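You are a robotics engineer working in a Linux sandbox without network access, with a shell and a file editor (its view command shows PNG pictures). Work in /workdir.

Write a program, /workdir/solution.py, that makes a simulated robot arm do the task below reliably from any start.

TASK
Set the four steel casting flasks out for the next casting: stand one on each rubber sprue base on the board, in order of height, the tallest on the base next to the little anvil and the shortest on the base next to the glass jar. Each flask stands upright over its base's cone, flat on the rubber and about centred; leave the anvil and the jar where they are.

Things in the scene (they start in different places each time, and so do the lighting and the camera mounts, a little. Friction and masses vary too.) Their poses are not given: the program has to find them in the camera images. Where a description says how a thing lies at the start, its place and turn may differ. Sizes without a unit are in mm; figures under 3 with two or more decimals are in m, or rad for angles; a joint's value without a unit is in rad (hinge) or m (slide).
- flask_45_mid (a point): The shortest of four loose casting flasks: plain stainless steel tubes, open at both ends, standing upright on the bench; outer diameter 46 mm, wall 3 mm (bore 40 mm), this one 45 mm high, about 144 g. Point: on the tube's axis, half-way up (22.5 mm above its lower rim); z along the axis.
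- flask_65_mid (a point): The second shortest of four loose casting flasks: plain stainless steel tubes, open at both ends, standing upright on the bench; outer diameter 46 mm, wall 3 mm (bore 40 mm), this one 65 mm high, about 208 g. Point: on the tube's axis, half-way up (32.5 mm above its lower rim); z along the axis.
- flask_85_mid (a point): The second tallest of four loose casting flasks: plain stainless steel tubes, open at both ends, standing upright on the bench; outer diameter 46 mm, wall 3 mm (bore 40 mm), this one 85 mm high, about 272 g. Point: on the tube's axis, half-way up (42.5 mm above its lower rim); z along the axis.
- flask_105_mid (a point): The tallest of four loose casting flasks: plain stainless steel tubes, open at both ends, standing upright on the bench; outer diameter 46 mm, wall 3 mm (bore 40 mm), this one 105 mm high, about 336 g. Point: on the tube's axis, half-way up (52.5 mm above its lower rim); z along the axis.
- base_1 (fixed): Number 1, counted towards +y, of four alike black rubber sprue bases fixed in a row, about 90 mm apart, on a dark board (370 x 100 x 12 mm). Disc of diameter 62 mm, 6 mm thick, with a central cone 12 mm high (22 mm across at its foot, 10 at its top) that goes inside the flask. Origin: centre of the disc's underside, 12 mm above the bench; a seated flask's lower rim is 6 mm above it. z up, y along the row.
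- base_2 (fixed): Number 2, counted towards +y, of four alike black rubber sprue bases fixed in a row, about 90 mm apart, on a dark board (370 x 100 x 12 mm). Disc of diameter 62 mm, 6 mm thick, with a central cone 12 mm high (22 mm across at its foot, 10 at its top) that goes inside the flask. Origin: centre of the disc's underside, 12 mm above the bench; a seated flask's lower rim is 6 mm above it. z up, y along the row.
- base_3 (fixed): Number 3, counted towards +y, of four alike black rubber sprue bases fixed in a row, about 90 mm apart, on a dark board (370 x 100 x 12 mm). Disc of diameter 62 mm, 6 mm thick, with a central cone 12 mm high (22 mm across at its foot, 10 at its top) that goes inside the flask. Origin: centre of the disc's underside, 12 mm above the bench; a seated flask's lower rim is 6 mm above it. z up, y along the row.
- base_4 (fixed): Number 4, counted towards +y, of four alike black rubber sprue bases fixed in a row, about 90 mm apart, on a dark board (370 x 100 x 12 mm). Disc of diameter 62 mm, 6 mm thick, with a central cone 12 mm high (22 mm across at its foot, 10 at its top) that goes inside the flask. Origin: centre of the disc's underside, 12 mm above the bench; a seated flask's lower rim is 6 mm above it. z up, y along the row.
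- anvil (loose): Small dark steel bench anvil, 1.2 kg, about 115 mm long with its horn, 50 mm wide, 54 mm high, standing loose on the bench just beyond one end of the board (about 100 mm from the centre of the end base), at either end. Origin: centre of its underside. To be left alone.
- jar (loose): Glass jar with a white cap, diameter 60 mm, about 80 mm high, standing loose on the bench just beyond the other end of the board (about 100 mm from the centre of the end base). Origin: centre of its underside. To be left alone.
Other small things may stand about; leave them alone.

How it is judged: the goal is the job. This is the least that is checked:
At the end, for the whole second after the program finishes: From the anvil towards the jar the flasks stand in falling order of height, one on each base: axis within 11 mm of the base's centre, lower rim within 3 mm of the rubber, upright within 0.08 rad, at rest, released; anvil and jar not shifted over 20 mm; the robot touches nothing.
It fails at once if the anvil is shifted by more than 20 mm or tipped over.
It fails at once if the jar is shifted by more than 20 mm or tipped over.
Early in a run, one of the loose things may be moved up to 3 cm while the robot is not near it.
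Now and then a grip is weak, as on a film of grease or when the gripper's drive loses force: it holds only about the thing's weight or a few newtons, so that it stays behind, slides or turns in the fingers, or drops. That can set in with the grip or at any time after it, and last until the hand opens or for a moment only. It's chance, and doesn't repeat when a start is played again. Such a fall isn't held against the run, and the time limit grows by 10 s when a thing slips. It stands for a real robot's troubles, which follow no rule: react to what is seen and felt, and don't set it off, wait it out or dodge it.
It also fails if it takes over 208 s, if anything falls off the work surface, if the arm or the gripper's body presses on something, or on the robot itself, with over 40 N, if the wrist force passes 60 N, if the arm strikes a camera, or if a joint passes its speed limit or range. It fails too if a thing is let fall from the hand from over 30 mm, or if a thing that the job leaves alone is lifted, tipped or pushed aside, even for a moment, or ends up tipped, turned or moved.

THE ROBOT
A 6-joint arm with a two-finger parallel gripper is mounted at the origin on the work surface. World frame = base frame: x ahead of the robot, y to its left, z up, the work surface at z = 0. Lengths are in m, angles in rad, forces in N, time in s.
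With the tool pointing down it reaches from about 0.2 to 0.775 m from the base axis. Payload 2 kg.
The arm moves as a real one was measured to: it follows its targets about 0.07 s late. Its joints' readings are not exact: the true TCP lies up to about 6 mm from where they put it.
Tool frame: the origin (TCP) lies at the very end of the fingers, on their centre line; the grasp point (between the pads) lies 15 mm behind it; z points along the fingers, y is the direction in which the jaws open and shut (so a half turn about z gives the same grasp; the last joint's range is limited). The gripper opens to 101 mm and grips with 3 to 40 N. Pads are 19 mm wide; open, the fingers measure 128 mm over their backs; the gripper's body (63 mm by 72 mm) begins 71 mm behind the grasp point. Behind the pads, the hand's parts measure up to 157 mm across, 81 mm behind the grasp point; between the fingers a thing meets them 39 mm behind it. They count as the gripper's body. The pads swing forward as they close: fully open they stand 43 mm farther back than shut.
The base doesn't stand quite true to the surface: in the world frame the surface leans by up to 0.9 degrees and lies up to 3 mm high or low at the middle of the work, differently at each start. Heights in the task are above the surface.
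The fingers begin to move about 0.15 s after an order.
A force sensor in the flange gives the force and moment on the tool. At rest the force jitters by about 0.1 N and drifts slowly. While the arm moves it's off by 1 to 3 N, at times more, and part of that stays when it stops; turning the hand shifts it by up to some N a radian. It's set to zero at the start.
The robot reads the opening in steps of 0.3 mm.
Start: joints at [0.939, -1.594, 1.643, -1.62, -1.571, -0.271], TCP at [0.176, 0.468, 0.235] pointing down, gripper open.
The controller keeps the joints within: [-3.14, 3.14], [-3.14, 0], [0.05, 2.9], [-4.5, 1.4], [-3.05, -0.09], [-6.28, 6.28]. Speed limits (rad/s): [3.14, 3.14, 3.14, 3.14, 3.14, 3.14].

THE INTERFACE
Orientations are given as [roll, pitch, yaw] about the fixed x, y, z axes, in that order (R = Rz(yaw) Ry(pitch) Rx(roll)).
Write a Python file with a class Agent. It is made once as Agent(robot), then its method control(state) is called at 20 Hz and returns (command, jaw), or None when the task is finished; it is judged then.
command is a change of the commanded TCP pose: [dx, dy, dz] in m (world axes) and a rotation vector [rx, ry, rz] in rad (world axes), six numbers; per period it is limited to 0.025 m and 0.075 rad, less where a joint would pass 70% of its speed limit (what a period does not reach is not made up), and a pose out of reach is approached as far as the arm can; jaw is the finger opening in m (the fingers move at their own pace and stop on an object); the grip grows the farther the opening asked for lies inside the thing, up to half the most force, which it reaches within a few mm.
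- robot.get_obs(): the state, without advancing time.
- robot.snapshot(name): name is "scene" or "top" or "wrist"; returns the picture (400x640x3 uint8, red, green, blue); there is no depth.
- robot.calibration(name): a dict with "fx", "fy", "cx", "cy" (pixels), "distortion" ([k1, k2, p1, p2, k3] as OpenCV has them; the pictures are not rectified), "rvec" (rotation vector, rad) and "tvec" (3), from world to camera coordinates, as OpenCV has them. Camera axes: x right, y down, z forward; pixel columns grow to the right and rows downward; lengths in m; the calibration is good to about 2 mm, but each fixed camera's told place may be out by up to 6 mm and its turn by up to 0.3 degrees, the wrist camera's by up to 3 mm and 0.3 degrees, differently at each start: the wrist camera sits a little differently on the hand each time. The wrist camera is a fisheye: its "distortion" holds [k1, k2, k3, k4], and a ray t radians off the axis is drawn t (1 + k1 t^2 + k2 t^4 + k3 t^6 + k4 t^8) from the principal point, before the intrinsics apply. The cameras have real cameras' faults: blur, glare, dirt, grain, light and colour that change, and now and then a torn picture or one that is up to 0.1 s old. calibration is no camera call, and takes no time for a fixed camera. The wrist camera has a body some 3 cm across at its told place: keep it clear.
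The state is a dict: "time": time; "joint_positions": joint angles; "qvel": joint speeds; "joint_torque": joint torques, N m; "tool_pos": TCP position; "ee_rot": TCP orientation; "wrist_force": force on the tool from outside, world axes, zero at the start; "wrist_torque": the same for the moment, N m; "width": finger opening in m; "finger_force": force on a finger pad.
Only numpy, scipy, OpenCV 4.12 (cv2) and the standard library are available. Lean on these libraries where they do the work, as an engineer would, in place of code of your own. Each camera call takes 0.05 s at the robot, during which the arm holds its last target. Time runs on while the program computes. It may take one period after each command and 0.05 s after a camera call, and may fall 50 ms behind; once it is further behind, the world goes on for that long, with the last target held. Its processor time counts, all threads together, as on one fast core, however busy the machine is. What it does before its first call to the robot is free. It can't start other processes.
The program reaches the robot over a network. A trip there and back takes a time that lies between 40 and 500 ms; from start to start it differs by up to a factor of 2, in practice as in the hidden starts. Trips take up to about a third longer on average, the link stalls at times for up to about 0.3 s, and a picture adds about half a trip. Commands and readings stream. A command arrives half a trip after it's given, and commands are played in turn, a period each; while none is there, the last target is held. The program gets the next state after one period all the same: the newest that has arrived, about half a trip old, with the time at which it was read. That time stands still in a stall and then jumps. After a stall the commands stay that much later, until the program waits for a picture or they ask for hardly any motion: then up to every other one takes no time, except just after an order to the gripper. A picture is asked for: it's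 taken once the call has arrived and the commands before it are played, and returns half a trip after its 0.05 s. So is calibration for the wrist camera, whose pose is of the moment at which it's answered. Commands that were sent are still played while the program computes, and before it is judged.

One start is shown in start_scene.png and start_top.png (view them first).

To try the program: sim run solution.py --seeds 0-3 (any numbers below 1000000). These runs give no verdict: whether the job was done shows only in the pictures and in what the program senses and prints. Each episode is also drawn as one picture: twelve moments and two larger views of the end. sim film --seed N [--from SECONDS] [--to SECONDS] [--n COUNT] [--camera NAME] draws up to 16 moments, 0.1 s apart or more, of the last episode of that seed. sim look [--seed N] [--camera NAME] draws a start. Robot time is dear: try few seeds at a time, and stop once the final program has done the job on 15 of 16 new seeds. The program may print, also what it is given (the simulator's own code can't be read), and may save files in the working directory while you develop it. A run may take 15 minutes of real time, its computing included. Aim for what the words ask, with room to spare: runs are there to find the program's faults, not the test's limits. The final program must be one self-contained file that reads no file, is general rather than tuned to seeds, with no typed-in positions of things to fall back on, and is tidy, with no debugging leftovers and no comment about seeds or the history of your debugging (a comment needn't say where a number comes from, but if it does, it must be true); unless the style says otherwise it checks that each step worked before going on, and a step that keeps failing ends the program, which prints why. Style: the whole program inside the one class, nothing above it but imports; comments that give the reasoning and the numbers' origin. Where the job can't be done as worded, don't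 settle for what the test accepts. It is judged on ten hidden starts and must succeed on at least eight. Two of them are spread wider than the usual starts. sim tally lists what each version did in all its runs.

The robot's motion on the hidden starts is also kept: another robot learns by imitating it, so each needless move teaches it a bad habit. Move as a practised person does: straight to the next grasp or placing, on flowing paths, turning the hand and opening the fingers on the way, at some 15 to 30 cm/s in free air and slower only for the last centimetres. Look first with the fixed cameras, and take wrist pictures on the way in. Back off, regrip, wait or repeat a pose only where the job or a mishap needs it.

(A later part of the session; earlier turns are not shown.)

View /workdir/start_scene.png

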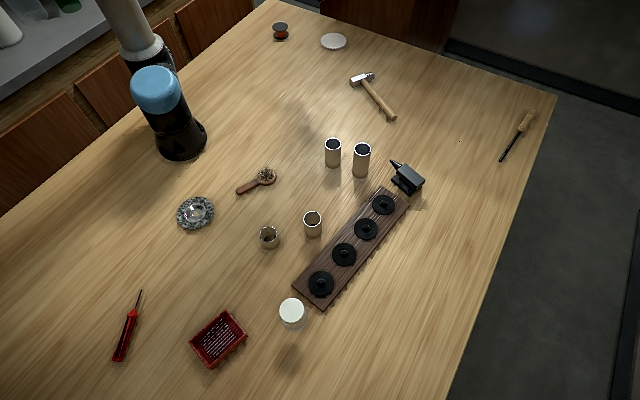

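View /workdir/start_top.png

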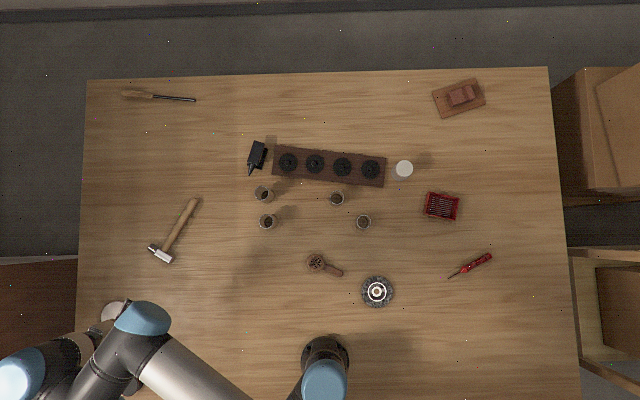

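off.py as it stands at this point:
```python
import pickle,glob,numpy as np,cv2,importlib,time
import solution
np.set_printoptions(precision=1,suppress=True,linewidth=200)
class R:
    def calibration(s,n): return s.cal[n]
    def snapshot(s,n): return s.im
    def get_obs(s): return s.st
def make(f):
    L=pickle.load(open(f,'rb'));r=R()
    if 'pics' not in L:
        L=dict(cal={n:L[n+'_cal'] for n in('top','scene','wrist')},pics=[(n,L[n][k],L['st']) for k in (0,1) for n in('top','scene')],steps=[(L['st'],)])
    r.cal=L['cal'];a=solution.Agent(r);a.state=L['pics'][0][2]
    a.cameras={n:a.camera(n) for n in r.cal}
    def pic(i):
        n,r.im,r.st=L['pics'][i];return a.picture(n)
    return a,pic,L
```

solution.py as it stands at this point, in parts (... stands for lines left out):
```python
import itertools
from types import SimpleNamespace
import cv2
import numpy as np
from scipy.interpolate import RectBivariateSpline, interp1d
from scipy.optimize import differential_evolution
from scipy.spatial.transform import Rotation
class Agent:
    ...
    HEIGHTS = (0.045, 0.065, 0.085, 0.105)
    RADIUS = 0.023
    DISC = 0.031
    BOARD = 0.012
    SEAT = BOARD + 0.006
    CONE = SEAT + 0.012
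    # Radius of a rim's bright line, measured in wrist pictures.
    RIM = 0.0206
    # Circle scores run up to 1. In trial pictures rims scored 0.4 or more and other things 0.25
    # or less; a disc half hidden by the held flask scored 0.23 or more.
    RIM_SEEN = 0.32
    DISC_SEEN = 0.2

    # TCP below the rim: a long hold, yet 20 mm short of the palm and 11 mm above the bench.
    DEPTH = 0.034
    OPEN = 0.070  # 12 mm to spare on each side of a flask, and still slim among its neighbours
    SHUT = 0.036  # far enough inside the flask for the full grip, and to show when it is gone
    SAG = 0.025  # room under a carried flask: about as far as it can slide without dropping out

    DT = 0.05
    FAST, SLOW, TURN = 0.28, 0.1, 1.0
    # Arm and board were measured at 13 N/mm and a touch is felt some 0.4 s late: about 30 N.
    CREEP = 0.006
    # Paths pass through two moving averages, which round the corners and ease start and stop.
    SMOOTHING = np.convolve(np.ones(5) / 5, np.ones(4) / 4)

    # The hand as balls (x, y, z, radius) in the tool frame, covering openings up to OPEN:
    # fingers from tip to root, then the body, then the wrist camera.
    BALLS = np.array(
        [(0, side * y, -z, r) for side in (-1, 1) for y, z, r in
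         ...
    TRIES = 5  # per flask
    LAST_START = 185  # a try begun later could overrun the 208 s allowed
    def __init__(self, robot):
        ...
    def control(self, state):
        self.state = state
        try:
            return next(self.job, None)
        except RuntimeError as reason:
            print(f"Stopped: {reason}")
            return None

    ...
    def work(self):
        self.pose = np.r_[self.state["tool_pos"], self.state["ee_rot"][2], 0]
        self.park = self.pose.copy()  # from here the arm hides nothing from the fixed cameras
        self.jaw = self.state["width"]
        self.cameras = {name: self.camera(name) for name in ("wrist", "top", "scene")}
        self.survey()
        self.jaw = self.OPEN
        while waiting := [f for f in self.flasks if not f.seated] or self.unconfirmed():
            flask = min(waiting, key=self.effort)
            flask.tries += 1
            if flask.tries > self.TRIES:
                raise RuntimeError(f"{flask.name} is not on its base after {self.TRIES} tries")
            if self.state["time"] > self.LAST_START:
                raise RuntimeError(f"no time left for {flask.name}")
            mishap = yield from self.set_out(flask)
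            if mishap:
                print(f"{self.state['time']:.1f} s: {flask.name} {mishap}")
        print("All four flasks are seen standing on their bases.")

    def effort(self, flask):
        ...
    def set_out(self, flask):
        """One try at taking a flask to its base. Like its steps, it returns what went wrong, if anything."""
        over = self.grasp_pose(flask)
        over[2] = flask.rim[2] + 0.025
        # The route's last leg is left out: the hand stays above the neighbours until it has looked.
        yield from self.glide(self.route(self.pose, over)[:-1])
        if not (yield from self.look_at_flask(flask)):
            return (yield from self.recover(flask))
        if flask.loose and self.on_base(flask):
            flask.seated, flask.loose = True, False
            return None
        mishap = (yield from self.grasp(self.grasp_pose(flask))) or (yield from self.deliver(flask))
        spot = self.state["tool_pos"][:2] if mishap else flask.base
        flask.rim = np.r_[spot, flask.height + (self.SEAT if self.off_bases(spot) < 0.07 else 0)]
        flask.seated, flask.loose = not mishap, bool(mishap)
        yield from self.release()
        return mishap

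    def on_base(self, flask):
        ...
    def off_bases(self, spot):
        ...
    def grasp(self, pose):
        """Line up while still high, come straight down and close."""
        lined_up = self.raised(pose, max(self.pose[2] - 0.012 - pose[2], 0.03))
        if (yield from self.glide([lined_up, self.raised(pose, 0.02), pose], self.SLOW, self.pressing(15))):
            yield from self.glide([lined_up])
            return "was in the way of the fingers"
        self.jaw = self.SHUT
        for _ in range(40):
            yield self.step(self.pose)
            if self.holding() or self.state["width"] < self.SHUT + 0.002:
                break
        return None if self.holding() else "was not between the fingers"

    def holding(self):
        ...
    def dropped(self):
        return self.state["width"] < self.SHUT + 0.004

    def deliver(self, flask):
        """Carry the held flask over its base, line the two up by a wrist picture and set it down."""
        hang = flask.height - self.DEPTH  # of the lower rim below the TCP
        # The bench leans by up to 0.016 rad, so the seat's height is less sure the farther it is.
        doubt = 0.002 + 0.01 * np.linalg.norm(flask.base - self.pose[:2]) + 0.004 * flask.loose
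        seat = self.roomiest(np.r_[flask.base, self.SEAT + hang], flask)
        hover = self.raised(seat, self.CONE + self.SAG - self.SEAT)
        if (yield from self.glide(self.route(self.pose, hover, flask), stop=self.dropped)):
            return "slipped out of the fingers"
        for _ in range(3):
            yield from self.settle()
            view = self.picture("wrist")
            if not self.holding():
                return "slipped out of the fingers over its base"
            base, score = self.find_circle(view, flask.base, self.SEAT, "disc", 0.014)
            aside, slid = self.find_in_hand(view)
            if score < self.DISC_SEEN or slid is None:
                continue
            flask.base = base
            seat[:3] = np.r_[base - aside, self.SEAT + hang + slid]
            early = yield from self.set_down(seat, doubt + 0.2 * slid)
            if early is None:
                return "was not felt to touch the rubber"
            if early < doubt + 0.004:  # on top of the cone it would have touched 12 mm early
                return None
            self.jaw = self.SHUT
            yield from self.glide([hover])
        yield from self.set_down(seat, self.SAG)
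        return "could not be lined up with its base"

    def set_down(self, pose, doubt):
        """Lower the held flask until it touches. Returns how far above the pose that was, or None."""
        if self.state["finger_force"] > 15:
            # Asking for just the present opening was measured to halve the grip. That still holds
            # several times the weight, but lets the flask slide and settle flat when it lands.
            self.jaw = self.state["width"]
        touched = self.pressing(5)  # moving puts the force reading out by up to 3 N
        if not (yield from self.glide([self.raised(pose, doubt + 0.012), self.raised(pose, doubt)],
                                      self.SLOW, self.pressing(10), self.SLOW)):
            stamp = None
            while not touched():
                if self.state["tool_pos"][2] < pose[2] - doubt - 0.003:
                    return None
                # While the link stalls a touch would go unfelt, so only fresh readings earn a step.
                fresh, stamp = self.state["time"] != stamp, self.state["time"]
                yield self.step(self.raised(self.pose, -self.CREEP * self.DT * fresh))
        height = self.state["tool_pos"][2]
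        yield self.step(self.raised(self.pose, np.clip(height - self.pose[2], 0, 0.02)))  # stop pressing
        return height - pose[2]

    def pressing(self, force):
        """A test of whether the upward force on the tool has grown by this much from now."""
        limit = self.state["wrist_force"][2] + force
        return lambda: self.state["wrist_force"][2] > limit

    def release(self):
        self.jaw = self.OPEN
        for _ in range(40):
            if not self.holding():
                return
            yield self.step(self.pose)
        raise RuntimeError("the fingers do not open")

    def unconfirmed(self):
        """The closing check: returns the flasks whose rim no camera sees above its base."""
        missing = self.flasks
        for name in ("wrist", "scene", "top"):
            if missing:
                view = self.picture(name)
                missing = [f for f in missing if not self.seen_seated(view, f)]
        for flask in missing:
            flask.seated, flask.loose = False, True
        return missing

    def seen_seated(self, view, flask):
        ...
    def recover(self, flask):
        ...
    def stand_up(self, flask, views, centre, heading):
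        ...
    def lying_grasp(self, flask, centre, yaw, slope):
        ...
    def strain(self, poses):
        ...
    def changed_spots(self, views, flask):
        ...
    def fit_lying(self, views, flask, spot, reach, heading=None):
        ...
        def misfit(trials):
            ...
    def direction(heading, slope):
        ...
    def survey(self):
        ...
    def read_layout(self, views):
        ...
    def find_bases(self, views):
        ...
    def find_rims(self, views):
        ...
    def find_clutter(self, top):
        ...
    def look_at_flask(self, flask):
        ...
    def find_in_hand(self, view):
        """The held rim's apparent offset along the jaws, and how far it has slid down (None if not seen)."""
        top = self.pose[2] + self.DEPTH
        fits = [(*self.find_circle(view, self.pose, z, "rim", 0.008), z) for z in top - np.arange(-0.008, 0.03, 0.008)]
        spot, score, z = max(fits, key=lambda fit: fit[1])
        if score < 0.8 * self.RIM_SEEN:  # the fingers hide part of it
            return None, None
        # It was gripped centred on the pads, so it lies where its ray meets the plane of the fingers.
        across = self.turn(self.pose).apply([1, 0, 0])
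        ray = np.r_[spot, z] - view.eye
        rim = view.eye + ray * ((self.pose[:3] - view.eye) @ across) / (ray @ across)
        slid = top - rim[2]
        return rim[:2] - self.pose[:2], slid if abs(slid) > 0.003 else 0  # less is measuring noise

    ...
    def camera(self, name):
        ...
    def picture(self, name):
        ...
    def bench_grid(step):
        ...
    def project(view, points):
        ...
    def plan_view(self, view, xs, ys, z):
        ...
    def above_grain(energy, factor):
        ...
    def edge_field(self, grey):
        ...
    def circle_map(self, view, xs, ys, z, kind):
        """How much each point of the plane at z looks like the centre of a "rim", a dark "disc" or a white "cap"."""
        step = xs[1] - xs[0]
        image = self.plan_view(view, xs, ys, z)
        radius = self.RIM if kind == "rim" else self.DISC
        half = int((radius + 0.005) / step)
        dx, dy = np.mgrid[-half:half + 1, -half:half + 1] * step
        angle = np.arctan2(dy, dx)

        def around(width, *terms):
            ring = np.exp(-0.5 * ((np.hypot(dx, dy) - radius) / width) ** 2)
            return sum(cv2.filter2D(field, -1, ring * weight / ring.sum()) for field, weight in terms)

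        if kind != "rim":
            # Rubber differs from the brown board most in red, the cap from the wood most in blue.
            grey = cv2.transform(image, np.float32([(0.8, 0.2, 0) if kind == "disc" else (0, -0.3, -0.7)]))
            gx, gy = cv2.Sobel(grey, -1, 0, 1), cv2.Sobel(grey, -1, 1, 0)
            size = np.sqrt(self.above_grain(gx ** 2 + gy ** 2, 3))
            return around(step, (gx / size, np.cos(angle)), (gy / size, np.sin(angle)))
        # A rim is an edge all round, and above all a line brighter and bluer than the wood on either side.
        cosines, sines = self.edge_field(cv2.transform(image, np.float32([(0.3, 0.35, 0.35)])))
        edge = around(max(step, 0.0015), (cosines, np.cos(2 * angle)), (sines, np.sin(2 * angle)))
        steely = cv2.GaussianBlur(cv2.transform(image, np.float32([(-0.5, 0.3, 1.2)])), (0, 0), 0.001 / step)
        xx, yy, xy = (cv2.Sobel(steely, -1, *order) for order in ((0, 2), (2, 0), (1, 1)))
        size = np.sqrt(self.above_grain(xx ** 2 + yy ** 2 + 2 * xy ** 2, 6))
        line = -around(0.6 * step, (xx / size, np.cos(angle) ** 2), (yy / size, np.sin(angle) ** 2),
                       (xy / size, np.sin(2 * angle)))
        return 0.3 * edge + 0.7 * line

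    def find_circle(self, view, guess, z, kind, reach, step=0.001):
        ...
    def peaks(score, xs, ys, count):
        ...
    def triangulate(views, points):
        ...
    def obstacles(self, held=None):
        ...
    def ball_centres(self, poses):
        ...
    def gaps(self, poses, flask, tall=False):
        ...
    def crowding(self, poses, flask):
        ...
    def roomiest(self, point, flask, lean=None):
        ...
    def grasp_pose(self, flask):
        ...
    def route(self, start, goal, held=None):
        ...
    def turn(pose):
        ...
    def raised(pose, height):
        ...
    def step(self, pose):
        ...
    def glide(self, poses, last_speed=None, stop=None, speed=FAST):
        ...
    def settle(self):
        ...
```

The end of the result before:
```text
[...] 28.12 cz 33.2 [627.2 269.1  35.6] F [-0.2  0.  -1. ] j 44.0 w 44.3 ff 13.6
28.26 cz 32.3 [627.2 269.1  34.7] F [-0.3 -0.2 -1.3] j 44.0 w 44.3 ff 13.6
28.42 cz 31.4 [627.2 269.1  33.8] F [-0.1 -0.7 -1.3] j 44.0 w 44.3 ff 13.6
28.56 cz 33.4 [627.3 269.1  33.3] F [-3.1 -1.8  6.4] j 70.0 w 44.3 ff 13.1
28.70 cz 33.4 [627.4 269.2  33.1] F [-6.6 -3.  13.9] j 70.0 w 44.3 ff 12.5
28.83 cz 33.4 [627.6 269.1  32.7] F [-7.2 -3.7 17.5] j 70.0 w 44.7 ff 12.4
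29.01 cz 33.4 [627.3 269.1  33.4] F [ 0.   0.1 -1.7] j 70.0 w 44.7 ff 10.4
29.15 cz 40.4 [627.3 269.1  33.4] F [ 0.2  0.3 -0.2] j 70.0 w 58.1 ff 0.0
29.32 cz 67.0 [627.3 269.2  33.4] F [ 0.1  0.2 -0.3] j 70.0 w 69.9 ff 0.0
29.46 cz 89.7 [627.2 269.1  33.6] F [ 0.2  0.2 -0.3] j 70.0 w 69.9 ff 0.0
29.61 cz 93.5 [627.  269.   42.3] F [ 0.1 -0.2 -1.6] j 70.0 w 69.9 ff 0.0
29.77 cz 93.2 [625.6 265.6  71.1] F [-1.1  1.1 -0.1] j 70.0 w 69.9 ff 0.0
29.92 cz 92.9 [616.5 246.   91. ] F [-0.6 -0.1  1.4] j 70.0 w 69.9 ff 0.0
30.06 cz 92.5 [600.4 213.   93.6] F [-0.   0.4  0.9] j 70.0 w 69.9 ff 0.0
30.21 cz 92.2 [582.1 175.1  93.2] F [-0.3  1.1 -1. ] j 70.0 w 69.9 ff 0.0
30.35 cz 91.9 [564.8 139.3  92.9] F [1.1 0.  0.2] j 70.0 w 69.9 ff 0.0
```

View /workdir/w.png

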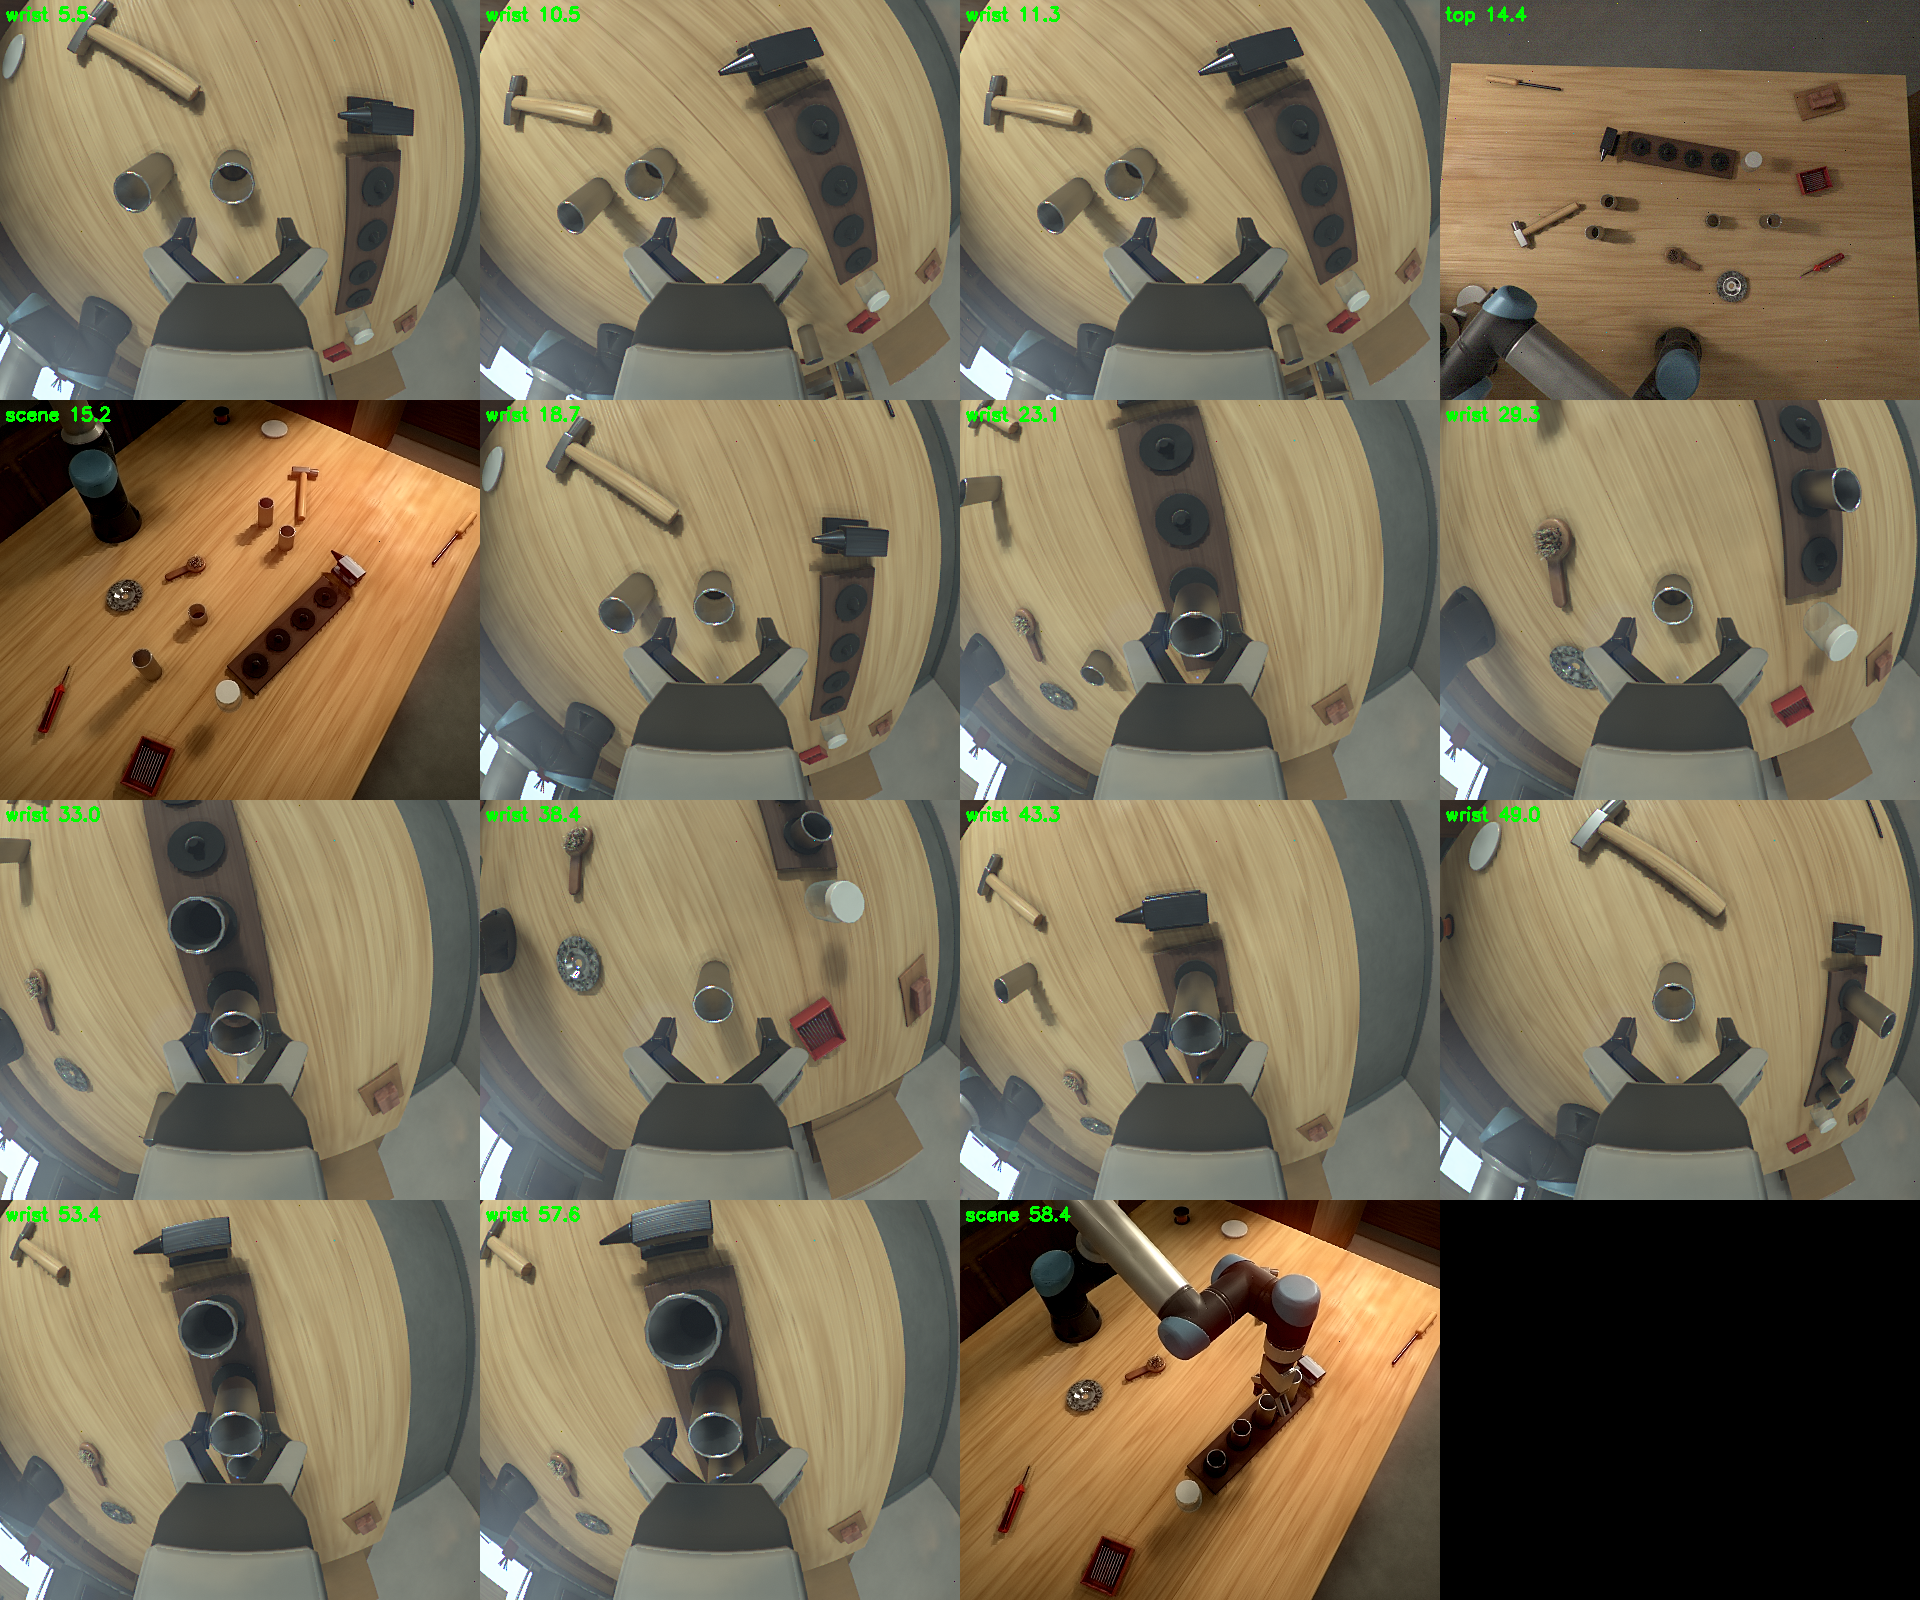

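```bash
cd /workdir; cat > t5.py <<'E'
from off import *
rows=[]
for f in ['216825567','216879746','216827470','216881311']:
    a,pic,L=make('data/r_%s.pkl'%f);row=[]
    for i in (3,5,7,9):
        v=pic(i);p=a.state['tool_pos'];c,s=a.find_circle(v,p,.012,'disc',.014)
        o=np.arange(-.08,.08,.0004);im=a.plan_view(v,p[0]+o,p[1]+o,.012);im=np.clip((im-im.min())/(np.percentile(im,80)-im.min())*255,0,255).astype(np.uint8)
        for t in np.arange(0,6.28,.2):cv2.circle(im,(int((c[1]-p[1]+.08+.031*np.sin(t))/.0004),int((c[0]-p[0]+.08+.031*np.cos(t))/.0004)),1,(0,255,0),-1)
        row.append(im);print(f,(c-p[:2])*1e3,round(s,2))
    rows.append(np.hstack(row))
cv2.imwrite('z.png',np.vstack(rows)[...,::-1])
E
python3 t5.py
```

View /workdir/z.png

```text
216825567 [-2.7  3.1] 0.6
216825567 [-3.1  6.9] 0.49
216825567 [-2.6  2. ] 0.66
216825567 [-1.8  2.1] 0.62
216879746 [2.3 3.5] 0.53
216879746 [0.8 4.4] 0.36
216879746 [2.2 3.6] 0.4
216879746 [1.  3.7] 0.54
216827470 [-3.4 -2.4] 0.48
216827470 [-1.9  1.6] 0.42
216827470 [-4.7  2.2] 0.36
216827470 [-3.3 -3.7] 0.28
216881311 [ 4.1 -1.1] 0.56
216881311 [5.8 4.8] 0.41
216881311 [5.2 1.2] 0.49
216881311 [3.9 0.8] 0.5
```

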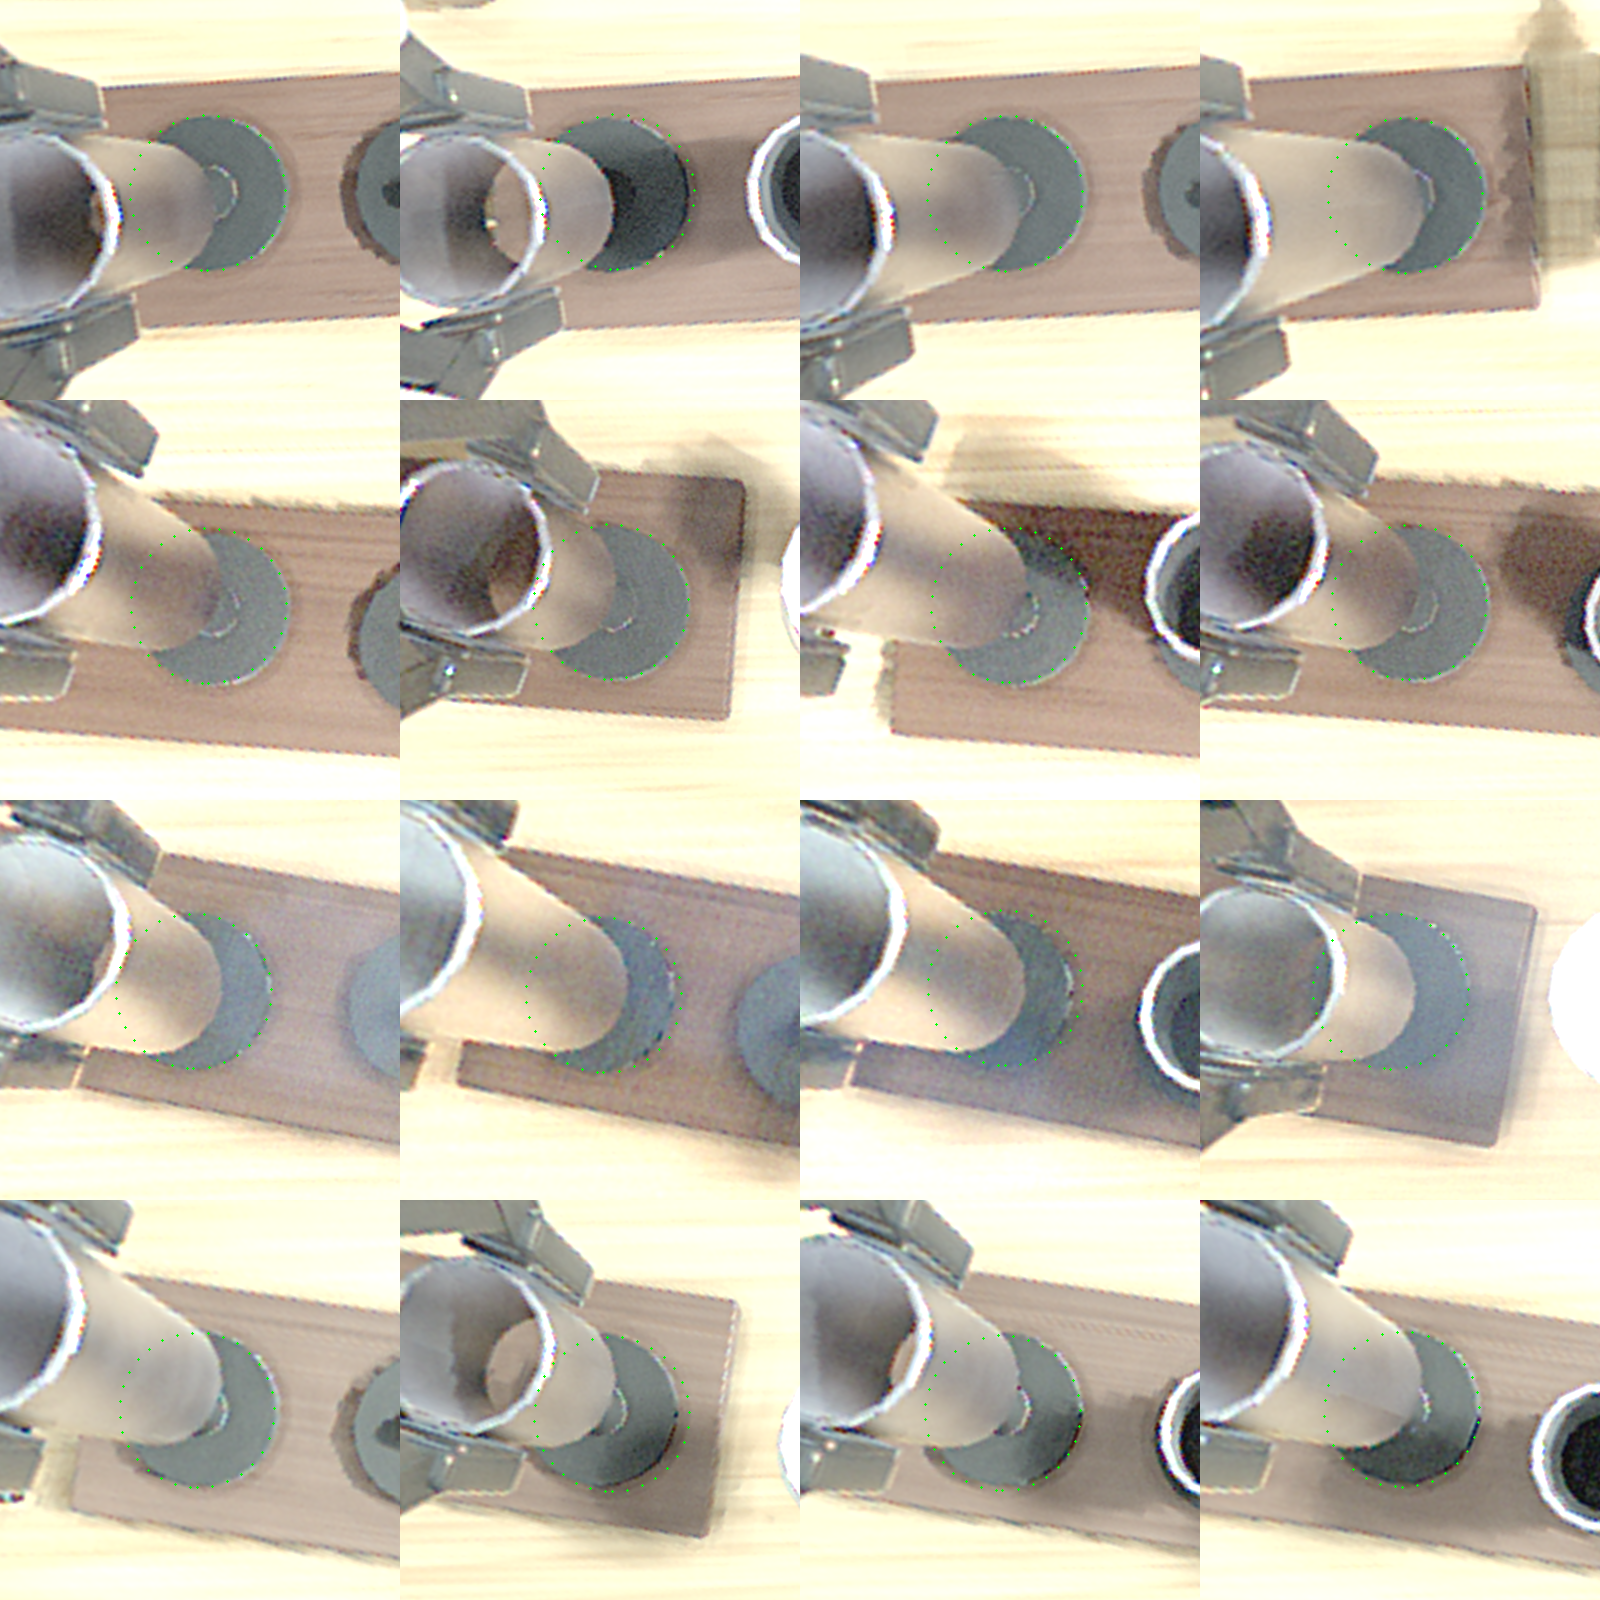

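```bash
cd /workdir; cat > t6.py <<'E'
from off import *
import solution
src=open('solution.py').read()
for col,fac in [('(0.8, 0.2, 0)',3),('(0.8, 0.2, 0)',10),('(1, 0, -0.5)',3),('(1,-0.35,-0.35)',3),('(1,-0.35,-0.35)',8),('(1,-0.5,-0.5)',3)]:
    exec(src.replace('(0.8, 0.2, 0)',col).replace('gx ** 2 + gy ** 2, 3','gx ** 2 + gy ** 2, %d'%fac),solution.__dict__)
    print(col,fac)
    for f in ['216825567','216879746','216827470','216881311','216838866']:
        a,pic,L=make('data/r_%s.pkl'%f);o=[]
        for i in (3,5,7,9):
            v=pic(i);p=a.state['tool_pos'];c,s=a.find_circle(v,p,.014,'disc',.014);o.append([*(c-p[:2])*1e3,s*100])
        o=np.array(o);print('  ',*o.T)
E
python3 t6.py
```

```text
(0.8, 0.2, 0) 3
   [-2.8 -3.2 -2.6 -1.9] [3.6 8.3 2.5 2.5] [59.1 50.2 64.8 61. ]
   [2.4 2.1 2.3 1.2] [4.  8.2 4.1 4.2] [52.  34.4 40.8 51.9]
   [-2.9 -1.1 -4.6 -3.3] [-1.6  3.1  2.6 -3.7] [49.2 42.4 36.3 28.9]
   [4.2 5.2 5.6 4.1] [-0.8 -0.3  1.8  1.2] [56.6 39.7 47.8 50.2]
   [-2.3 -1.9 -1.8 -1.2] [-2.5 -2.  -0.6 -1.2] [45.6 48.3 47.  48.3]
(0.8, 0.2, 0) 10
   [-2.8 -3.2 -2.6 -1.8] [3.5 7.9 2.5 2.6] [50.3 39.7 55.7 53.9]
   [2.5 1.9 2.3 1.2] [4.1 8.1 4.2 4.2] [40.4 26.  31.  40.7]
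   [-2.9 -1.9 -3.1 -3.4] [-1.8 -0.7 -2.6 -3.8] [39.7 32.  24.4 20.9]
   [4.2 5.1 5.4 3.9] [-0.8 -0.3  1.6  1.2] [49.2 33.4 39.6 42. ]
   [-2.2 -1.9 -1.8 -1.2] [-2.5 -2.1 -0.7 -1.2] [36.9 39.9 37.2 39.4]
(1, 0, -0.5) 3
   [-2.8 -3.  -2.8 -1.9] [4.6 7.9 3.5 3.7] [67.  51.9 67.9 68.7]
   [3.4 1.4 3.1 1.8] [4.9 4.6 4.5 5.1] [58.3 42.3 51.5 61.6]
   [-3.1 -2.1 -3.  -3.7] [-1.1 -0.6 -1.9 -3.4] [48.9 44.2 42.  36.7]
   [3.9 4.1 4.4 3.5] [ 0.4 -0.2  2.1  1.6] [64.4 48.6 55.2 55.9]
   [-1.4 -0.9 -0.7 -0. ] [-2.3 -1.9 -0.7 -1. ] [48.  49.9 51.8 52.4]
(1,-0.35,-0.35) 3
   [-2.8 -2.2 -2.9 -1.9] [4.8 4.2 3.7 3.8] [67.3 50.5 66.7 68. ]
   [3.7 1.3 3.4 1.9] [5.3 4.5 4.7 5.2] [58.  43.4 52.8 60.3]
   [-3.1 -2.1 -3.1 -3.8] [-1.  -0.6 -1.9 -3.3] [45.3 43.3 43.5 39.4]
   [3.8 3.8 4.1 3.3] [ 0.5 -0.3  2.1  1.6] [65.8 49.5 55.  54.8]
   [-0.9 -0.4 -0.2  0.4] [-2.4 -1.8 -0.9 -0.9] [47.2 48.8 52.7 50.8]
(1,-0.35,-0.35) 8
   [-2.8 -2.1 -2.8 -1.9] [4.8 4.1 3.7 3.8] [62.3 47.  61.5 63.8]
   [3.6 1.4 3.4 1.9] [5.3 4.5 4.7 5.2] [52.  38.7 46.4 53.9]
   [-3.1 -2.1 -3.1 -3.8] [-1.1 -0.7 -1.9 -3.4] [38.2 37.8 34.5 31.8]
   [3.8 3.8 4.1 3.3] [ 0.6 -0.3  2.   1.5] [60.5 45.3 49.8 49.8]
   [-0.9 -0.4 -0.3  0.4] [-2.4 -1.8 -0.9 -0.9] [40.8 43.2 45.1 44.5]
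(1,-0.5,-0.5) 3
   [-2.8 -2.2 -2.9 -1.9] [5.  3.9 4.  4.1] [61.  49.5 59.1 61.6]
   [4.  1.4 3.6 2.2] [5.5 4.4 5.  5.4] [51.4 44.2 50.2 53. ]
   [-3.1 -2.3 -3.1 -4. ] [-1.2 -0.6 -1.8 -3.2] [37.  39.  40.6 41.6]
   [3.6 3.3 3.5 3. ] [ 0.9 -0.3  2.1  1.5] [62.9 46.2 44.8 44.6]
   [-0.3  0.   0.3  0.9] [-2.4 -1.8 -1.2 -0.9] [40.1 42.1 46.7 47. ]
```

```bash
cd /workdir; cat > ed.py <<'E'
def edit(*pairs,f='solution.py'):
    s=open(f).read()
    for a,b in pairs:
        assert s.count(a)==1,(s.count(a),a)
        s=s.replace(a,b)
    open(f,'w').write(s)
E
python3 - <<'E'
from ed import edit
edit(
('''        self.state = state
        try:''','''        self.state = state
        if not self.dropped():
            self.last_held = state["tool_pos"][:2]  # a flask that slips out lands near here
        try:'''),
('''        while waiting := [f for f in self.flasks if not f.seated] or self.unconfirmed():''',
 '''        while waiting := [f for f in self.flasks if not f.seated] or (yield from self.unconfirmed()):'''),
('spot = self.state["tool_pos"][:2] if mishap','spot = self.last_held if mishap'),
('''return self.state["width"] < self.SHUT + 0.004''','''return self.state["width"] < self.SHUT + 0.004 and self.state["finger_force"] < 1'''),
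('''self.holding() or self.state["width"] < self.SHUT + 0.002''','self.holding() or self.dropped()'),
('''            if not self.holding():
                return "slipped out of the fingers over its base"
            base, score = self.find_circle(view, flask.base, self.SEAT, "disc", 0.014)
''','''            if self.dropped():
                return "slipped out of the fingers over its base"
            # The flask hides the disc's far half; the near half's outline is mostly its foot.
            base, score = self.find_circle(view, flask.base, self.BOARD + 0.001, "rubber", 0.014)
'''),
('''        if self.state["finger_force"] > 15:
            # Asking for just the present opening was measured to halve the grip. That still holds
            # several times the weight, but lets the flask slide and settle flat when it lands.
            self.jaw = self.state["width"]
''','''        self.ease_grip()
'''),
('''pose[2] - doubt - 0.003:
                    return None
''','''pose[2] - 0.01:  # much lower, and the hand itself would touch
                    return None
                self.ease_grip()
'''),
('''    def pressing(self, force):''','''    def ease_grip(self):
        """Asking for just the present opening was measured to halve a full grip. That still holds several
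        times the weight, but lets the flask slide when it lands, which caps the force and seats it flat."""
        if self.jaw == self.SHUT and self.state["finger_force"] > 15:
            self.jaw = self.state["width"]

    def pressing(self, force):'''),
('''            if not self.holding():
                return
''','''            if self.dropped() or self.state["width"] > 2 * self.RADIUS + 0.002:
                return
'''),
('''        """The closing check: returns the flasks whose rim no camera sees above its base."""
        missing = self.flasks
        for name in ("wrist", "scene", "top"):''','''        """Lift the hand clear and check the row. Returns the flasks whose rim no camera sees above its base."""
        yield from self.glide([self.raised(self.pose, self.SEAT + max(self.HEIGHTS) + 0.05 - self.pose[2])])
        missing = self.flasks
        for name in ("scene", "wrist", "top"):'''),
('''    # Arm and board were measured at 13 N/mm and a touch is felt some 0.4 s late: about 30 N.
    CREEP = 0.006''','''    # Feeling for the seat: the arm's stiffness was measured at 13 N/mm and a touch is felt 0.4 s late.
    CREEP = 0.008'''),
('''        slid = top - rim[2]
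''','''        slid = top - rim[2] - 0.002  # a firmly held flask was found to read 2 mm low
'''),
('''looks like the centre of a "rim", a dark "disc" or a white "cap".''','''looks like the centre of a "rim", or of one of the PATCHES.'''),
('''            # Rubber differs from the brown board most in red, the cap from the wood most in blue.
            grey = cv2.transform(image, np.float32([(0.8, 0.2, 0) if kind == "disc" else (0, -0.3, -0.7)]))
''','''            grey = cv2.transform(image, np.float32([self.PATCHES[kind]]))
'''),
('''    DISC_SEEN = 0.2
''','''    DISC_SEEN = 0.2
    # Mixes of red, green and blue in which a round patch is darker than its surround. From afar a
    # base shows by its darkness, close up by its lack of red, which shadows imitate less.
    PATCHES = {"disc": (0.8, 0.2, 0), "rubber": (1, -0.35, -0.35), "cap": (0, -0.3, -0.7)}
'''),
('''rims scored 0.4 or more and other things 0.25
    # or less; a disc half hidden by the held flask scored 0.23 or more.''','''rims mostly scored 0.4 to 0.8 and other things
    # under 0.3; a disc half hidden by the held flask scored about 0.5.'''),
)
E
cat > drop.txt <<'E'
_B2=Agent
class Agent(_B2):
    _n=0;_at=None;_k=0
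    def deliver(s,f):
        s._k+=1
        if s._k==1: s._rng=np.random.default_rng(int(f.home[0]*1e6))
        if f.tries==1 and s._n<2 and (s._rng.random()<.6):
            s._n+=1;d=np.linalg.norm(f.base-s.pose[:2]);s._at=-int(5+s._rng.uniform(.1,1.15)*d/.014);print('DROP',f.name,s._at)
        return (yield from super().deliver(f))
    def control(s,st):
        out=super().control(st)
        if s._at is not None and out:
            s._at+=1
            if 0<=s._at<5: return out[0],0.049
        return out
E
cat solution.py harness.txt drop.txt > dev.py; sim run dev.py --seeds 6-11 | grep -v 'rim z\|drawn'
```

```text
seed 6: ran (56.65 s, 0.87 s of it while the program computed)
  peaks (forces smoothed over 0.04 s; joint_speed as a share of its limit): {'wrist_N': 29.7, 'joint_speed': 0.28}
  printed:
    DROP the 65 mm flask -6
    9.6 s: the 65 mm flask slipped out of the fingers over its base
       14.9 rubber z13 [-0.7  1.2] 0.24  hand [ 1.2 -0.4  0. ]  touch -1.3 doubt 7.0 yaw 1.21
    DROP the 85 mm flask -12
    24.7 s: the 85 mm flask slipped out of the fingers over its base
       29.9 rubber z13 [-0.8  0.1] 0.24  hand [-0.2  0.1  0. ]  touch -1.0 doubt 7.0 yaw 1.21
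       39.2 rubber z13 [-0.8 -1.1] 0.24  hand [ 0.2 -0.1  0. ]  touch -2.1 doubt 4.3 yaw 1.21
       49.4 rubber z13 [-2.3  0.7] 0.24  hand [ 0.1 -0.   0. ]  touch -3.7 doubt 5.9 yaw 1.21
    All four flasks are seen standing on their bases.
    LOG data/r_217948457.pkl
seed 7: ran (48.29 s, 1.72 s of it while the program computed)
  peaks (forces smoothed over 0.04 s; joint_speed as a share of its limit): {'wrist_N': 42.22, 'joint_speed': 0.34}
  printed:
       8.2 rubber z13 [-0.6  0.8] 0.56  hand [-1.5  0.6 19.8]  touch -1.5 doubt 7.3 yaw 1.21
       16.5 rubber z13 [-1.4 -0.4] 0.62  hand [ 0.2 -0.1  0. ]  touch 1.7 doubt 4.5 yaw 1.21
    DROP the 105 mm flask -25
    24.7 s: the 105 mm flask slipped out of the fingers over its base
    31.2 s: the 105 mm flask stands elsewhere
    38.6 s: the 105 mm flask slipped out of the fingers
    42.8 s: the 105 mm flask slipped out of the fingers
    46.6 s: the 105 mm flask slipped out of the fingers
    Stopped: the 105 mm flask is not on its base after 5 tries
    LOG data/r_217935999.pkl
seed 8: stopped at 45.25 s: the force at the wrist passed 60 N (45.25 s, 4.83 s of it while the program computed)
  peaks (forces smoothed over 0.04 s; joint_speed as a share of its limit): {'wrist_N': 61.77, 'joint_speed': 0.59}
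  printed:
    DROP the 85 mm flask -18
    9.3 s: the 85 mm flask slipped out of the fingers over its base
    13.1 s: the 85 mm flask was not between the fingers
       lying [ 0.496  0.099  0.022  3.187 -0.02   0.363]
       lying [ 0.36   0.267  0.016  1.63  -0.019  0.143]
       lying [ 0.302  0.005  0.02   0.75  -0.02   0.194]
       lying [ 0.601  0.281  0.031  3.102 -0.167  0.319]
       lying [0.603 0.186 0.028 3.268 0.195 0.324]
       lying [ 0.625 -0.014  0.023  0.118 -0.213  0.355]
       lying [ 0.446 -0.239  0.022  2.587 -0.02   0.171]
       lying [ 0.495  0.1    0.021  3.14  -0.02   0.324]
      touch 12.4 doubt 12.0 yaw 2.71
    32.2 s: the 85 mm flask had fallen over and was stood up
       lying [ 0.36   0.268  0.016  1.631 -0.019  0.146]
       lying [0.182 0.613 0.03  0.999 0.001 0.225]
       lying [ 0.301  0.012  0.02   0.336 -0.02   0.197]
       lying [ 0.251  0.542  0.016  1.589 -0.016  0.143]
       lying [ 0.445 -0.243  0.024  2.863 -0.019  0.167]
       lying [ 0.602  0.279  0.034  3.088 -0.181  0.327]
       lying [0.607 0.091 0.027 0.337 0.096 0.312]
       lying [0.603 0.291 0.016 0.161 0.248 0.284]
seed 9: ran (76.97 s, 3.59 s of it while the program computed)
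  peaks (forces smoothed over 0.04 s; joint_speed as a share of its limit): {'wrist_N': 28.17, 'joint_speed': 0.64}
  printed:
    DROP the 105 mm flask -35
    9.4 s: the 105 mm flask slipped out of the fingers over its base
    13.7 s: the 105 mm flask was not between the fingers
    18.4 s: the 105 mm flask was not between the fingers
       lying [ 0.358  0.297  0.017  1.69  -0.02   0.123]
       lying [ 0.507 -0.099  0.052  2.274 -0.065  0.207]
       lying [ 0.347 -0.246  0.02   3.087  0.02   0.136]
       lying [ 0.335 -0.164  0.026  1.603 -0.018  0.418]
       lying [ 0.617 -0.131  0.024  0.124  0.155  0.323]
       lying [ 0.61  -0.199  0.048 -0.032 -0.297  0.282]
       lying [ 0.295 -0.009  0.017  1.422 -0.019  0.209]
       lying [ 0.605 -0.02   0.017  0.268  0.057  0.276]
       lying [ 0.333 -0.164  0.022  1.617 -0.016  0.427]
      touch -3.3 doubt 12.0 yaw 1.71
    41.8 s: the 105 mm flask had fallen over and was stood up
       48.9 rubber z13 [-2.2  1.3] 0.60  hand [2.8 0.4 0. ]  touch -0.4 doubt 11.2 yaw 1.71
    DROP the 85 mm flask -8
    57.6 s: the 85 mm flask slipped out of the fingers over its base
    62.2 s: the 85 mm flask was not between the fingers
    66.7 s: the 85 mm flask was not between the fingers
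    71.3 s: the 85 mm flask was not between the fingers
    75.2 s: the 85 mm flask was not between the fingers
    Stopped: the 85 mm flask is not on its base after 5 tries
    LOG data/r_217958080.pkl
seed 10: ran (69.29 s, 2.99 s of it while the program computed)
  peaks (forces smoothed over 0.04 s; joint_speed as a share of its limit): {'wrist_N': 29.17, 'joint_speed': 0.33}
  printed:
    DROP the 105 mm flask -21
    8.5 s: the 105 mm flask slipped out of the fingers over its base
       lying [ 0.503  0.072  0.019  3.289 -0.017  0.174]
       lying [ 0.462 -0.103  0.016 -0.062  0.016  0.233]
       lying [ 0.488 -0.023  0.025  1.548  0.02   0.411]
       lying [ 0.169  0.064  0.029  1.918 -0.02   0.116]
       lying [ 0.205  0.562  0.016  1.289 -0.02   0.165]
       lying [ 0.149  0.169  0.026  1.575 -0.019  0.096]
       lying [ 0.632 -0.201  0.016 -0.116  0.097  0.339]
       lying [ 0.487 -0.024  0.026 -1.582 -0.019  0.389]
      touch 5.7 doubt 12.0 yaw -1.54
    28.6 s: the 105 mm flask had fallen over and was stood up
       34.2 rubber z13 [-1.9 -1.3] 0.55  hand [0.9 0.  0. ]  touch -3.1 doubt 8.9 yaw -1.54
       42.8 rubber z13 [-2.7 -1.1] 0.53  hand [0.9 0.  0. ]  touch -2.8 doubt 4.4 yaw -1.54
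    DROP the 45 mm flask -19
    51.1 s: the 45 mm flask slipped out of the fingers over its base
       55.3 rubber z13 [-4.2 -2.6] 0.51  hand [ 0.7 -0.2  0. ]  touch 0.1 doubt 6.1 yaw -1.89
       64.6 rubber z13 [-3.1 -1.5] 0.59  hand [ 0.3 -0.1  0. ]  touch 3.2 doubt 4.9 yaw -1.89
    All four flasks are seen standing on their bases.
    LOG data/r_218021669.pkl
seed 11: ran (45.36 s, 0.87 s of it while the program computed)
  peaks (forces smoothed over 0.04 s; joint_speed as a share of its limit): {'wrist_N': 26.21, 'joint_speed': 0.27}
  printed:
    DROP the 85 mm flask -16
    8.0 s: the 85 mm flask slipped out of the fingers
       14.0 rubber z13 [4.7 3.3] 0.54  hand [ 1.3 -0.   5.1]  touch -3.6 doubt 9.7 yaw 1.56
       22.6 rubber z13 [5.6 7.6] 0.38  hand [ 1.4 -0.   0. ]  touch 0.3 doubt 3.1 yaw 1.56
       31.2 rubber z13 [5.3 3. ] 0.52  hand [ 1.3 -0.   0. ]  touch -0.1 doubt 4.6 yaw 1.56
       40.1 rubber z13 [5.  3.1] 0.51  hand [ 1.1 -0.   0. ]  touch 0.3 doubt 4.5 yaw 1.56
    All four flasks are seen standing on their bases.
    LOG data/r_217986646.pkl
6 run
```

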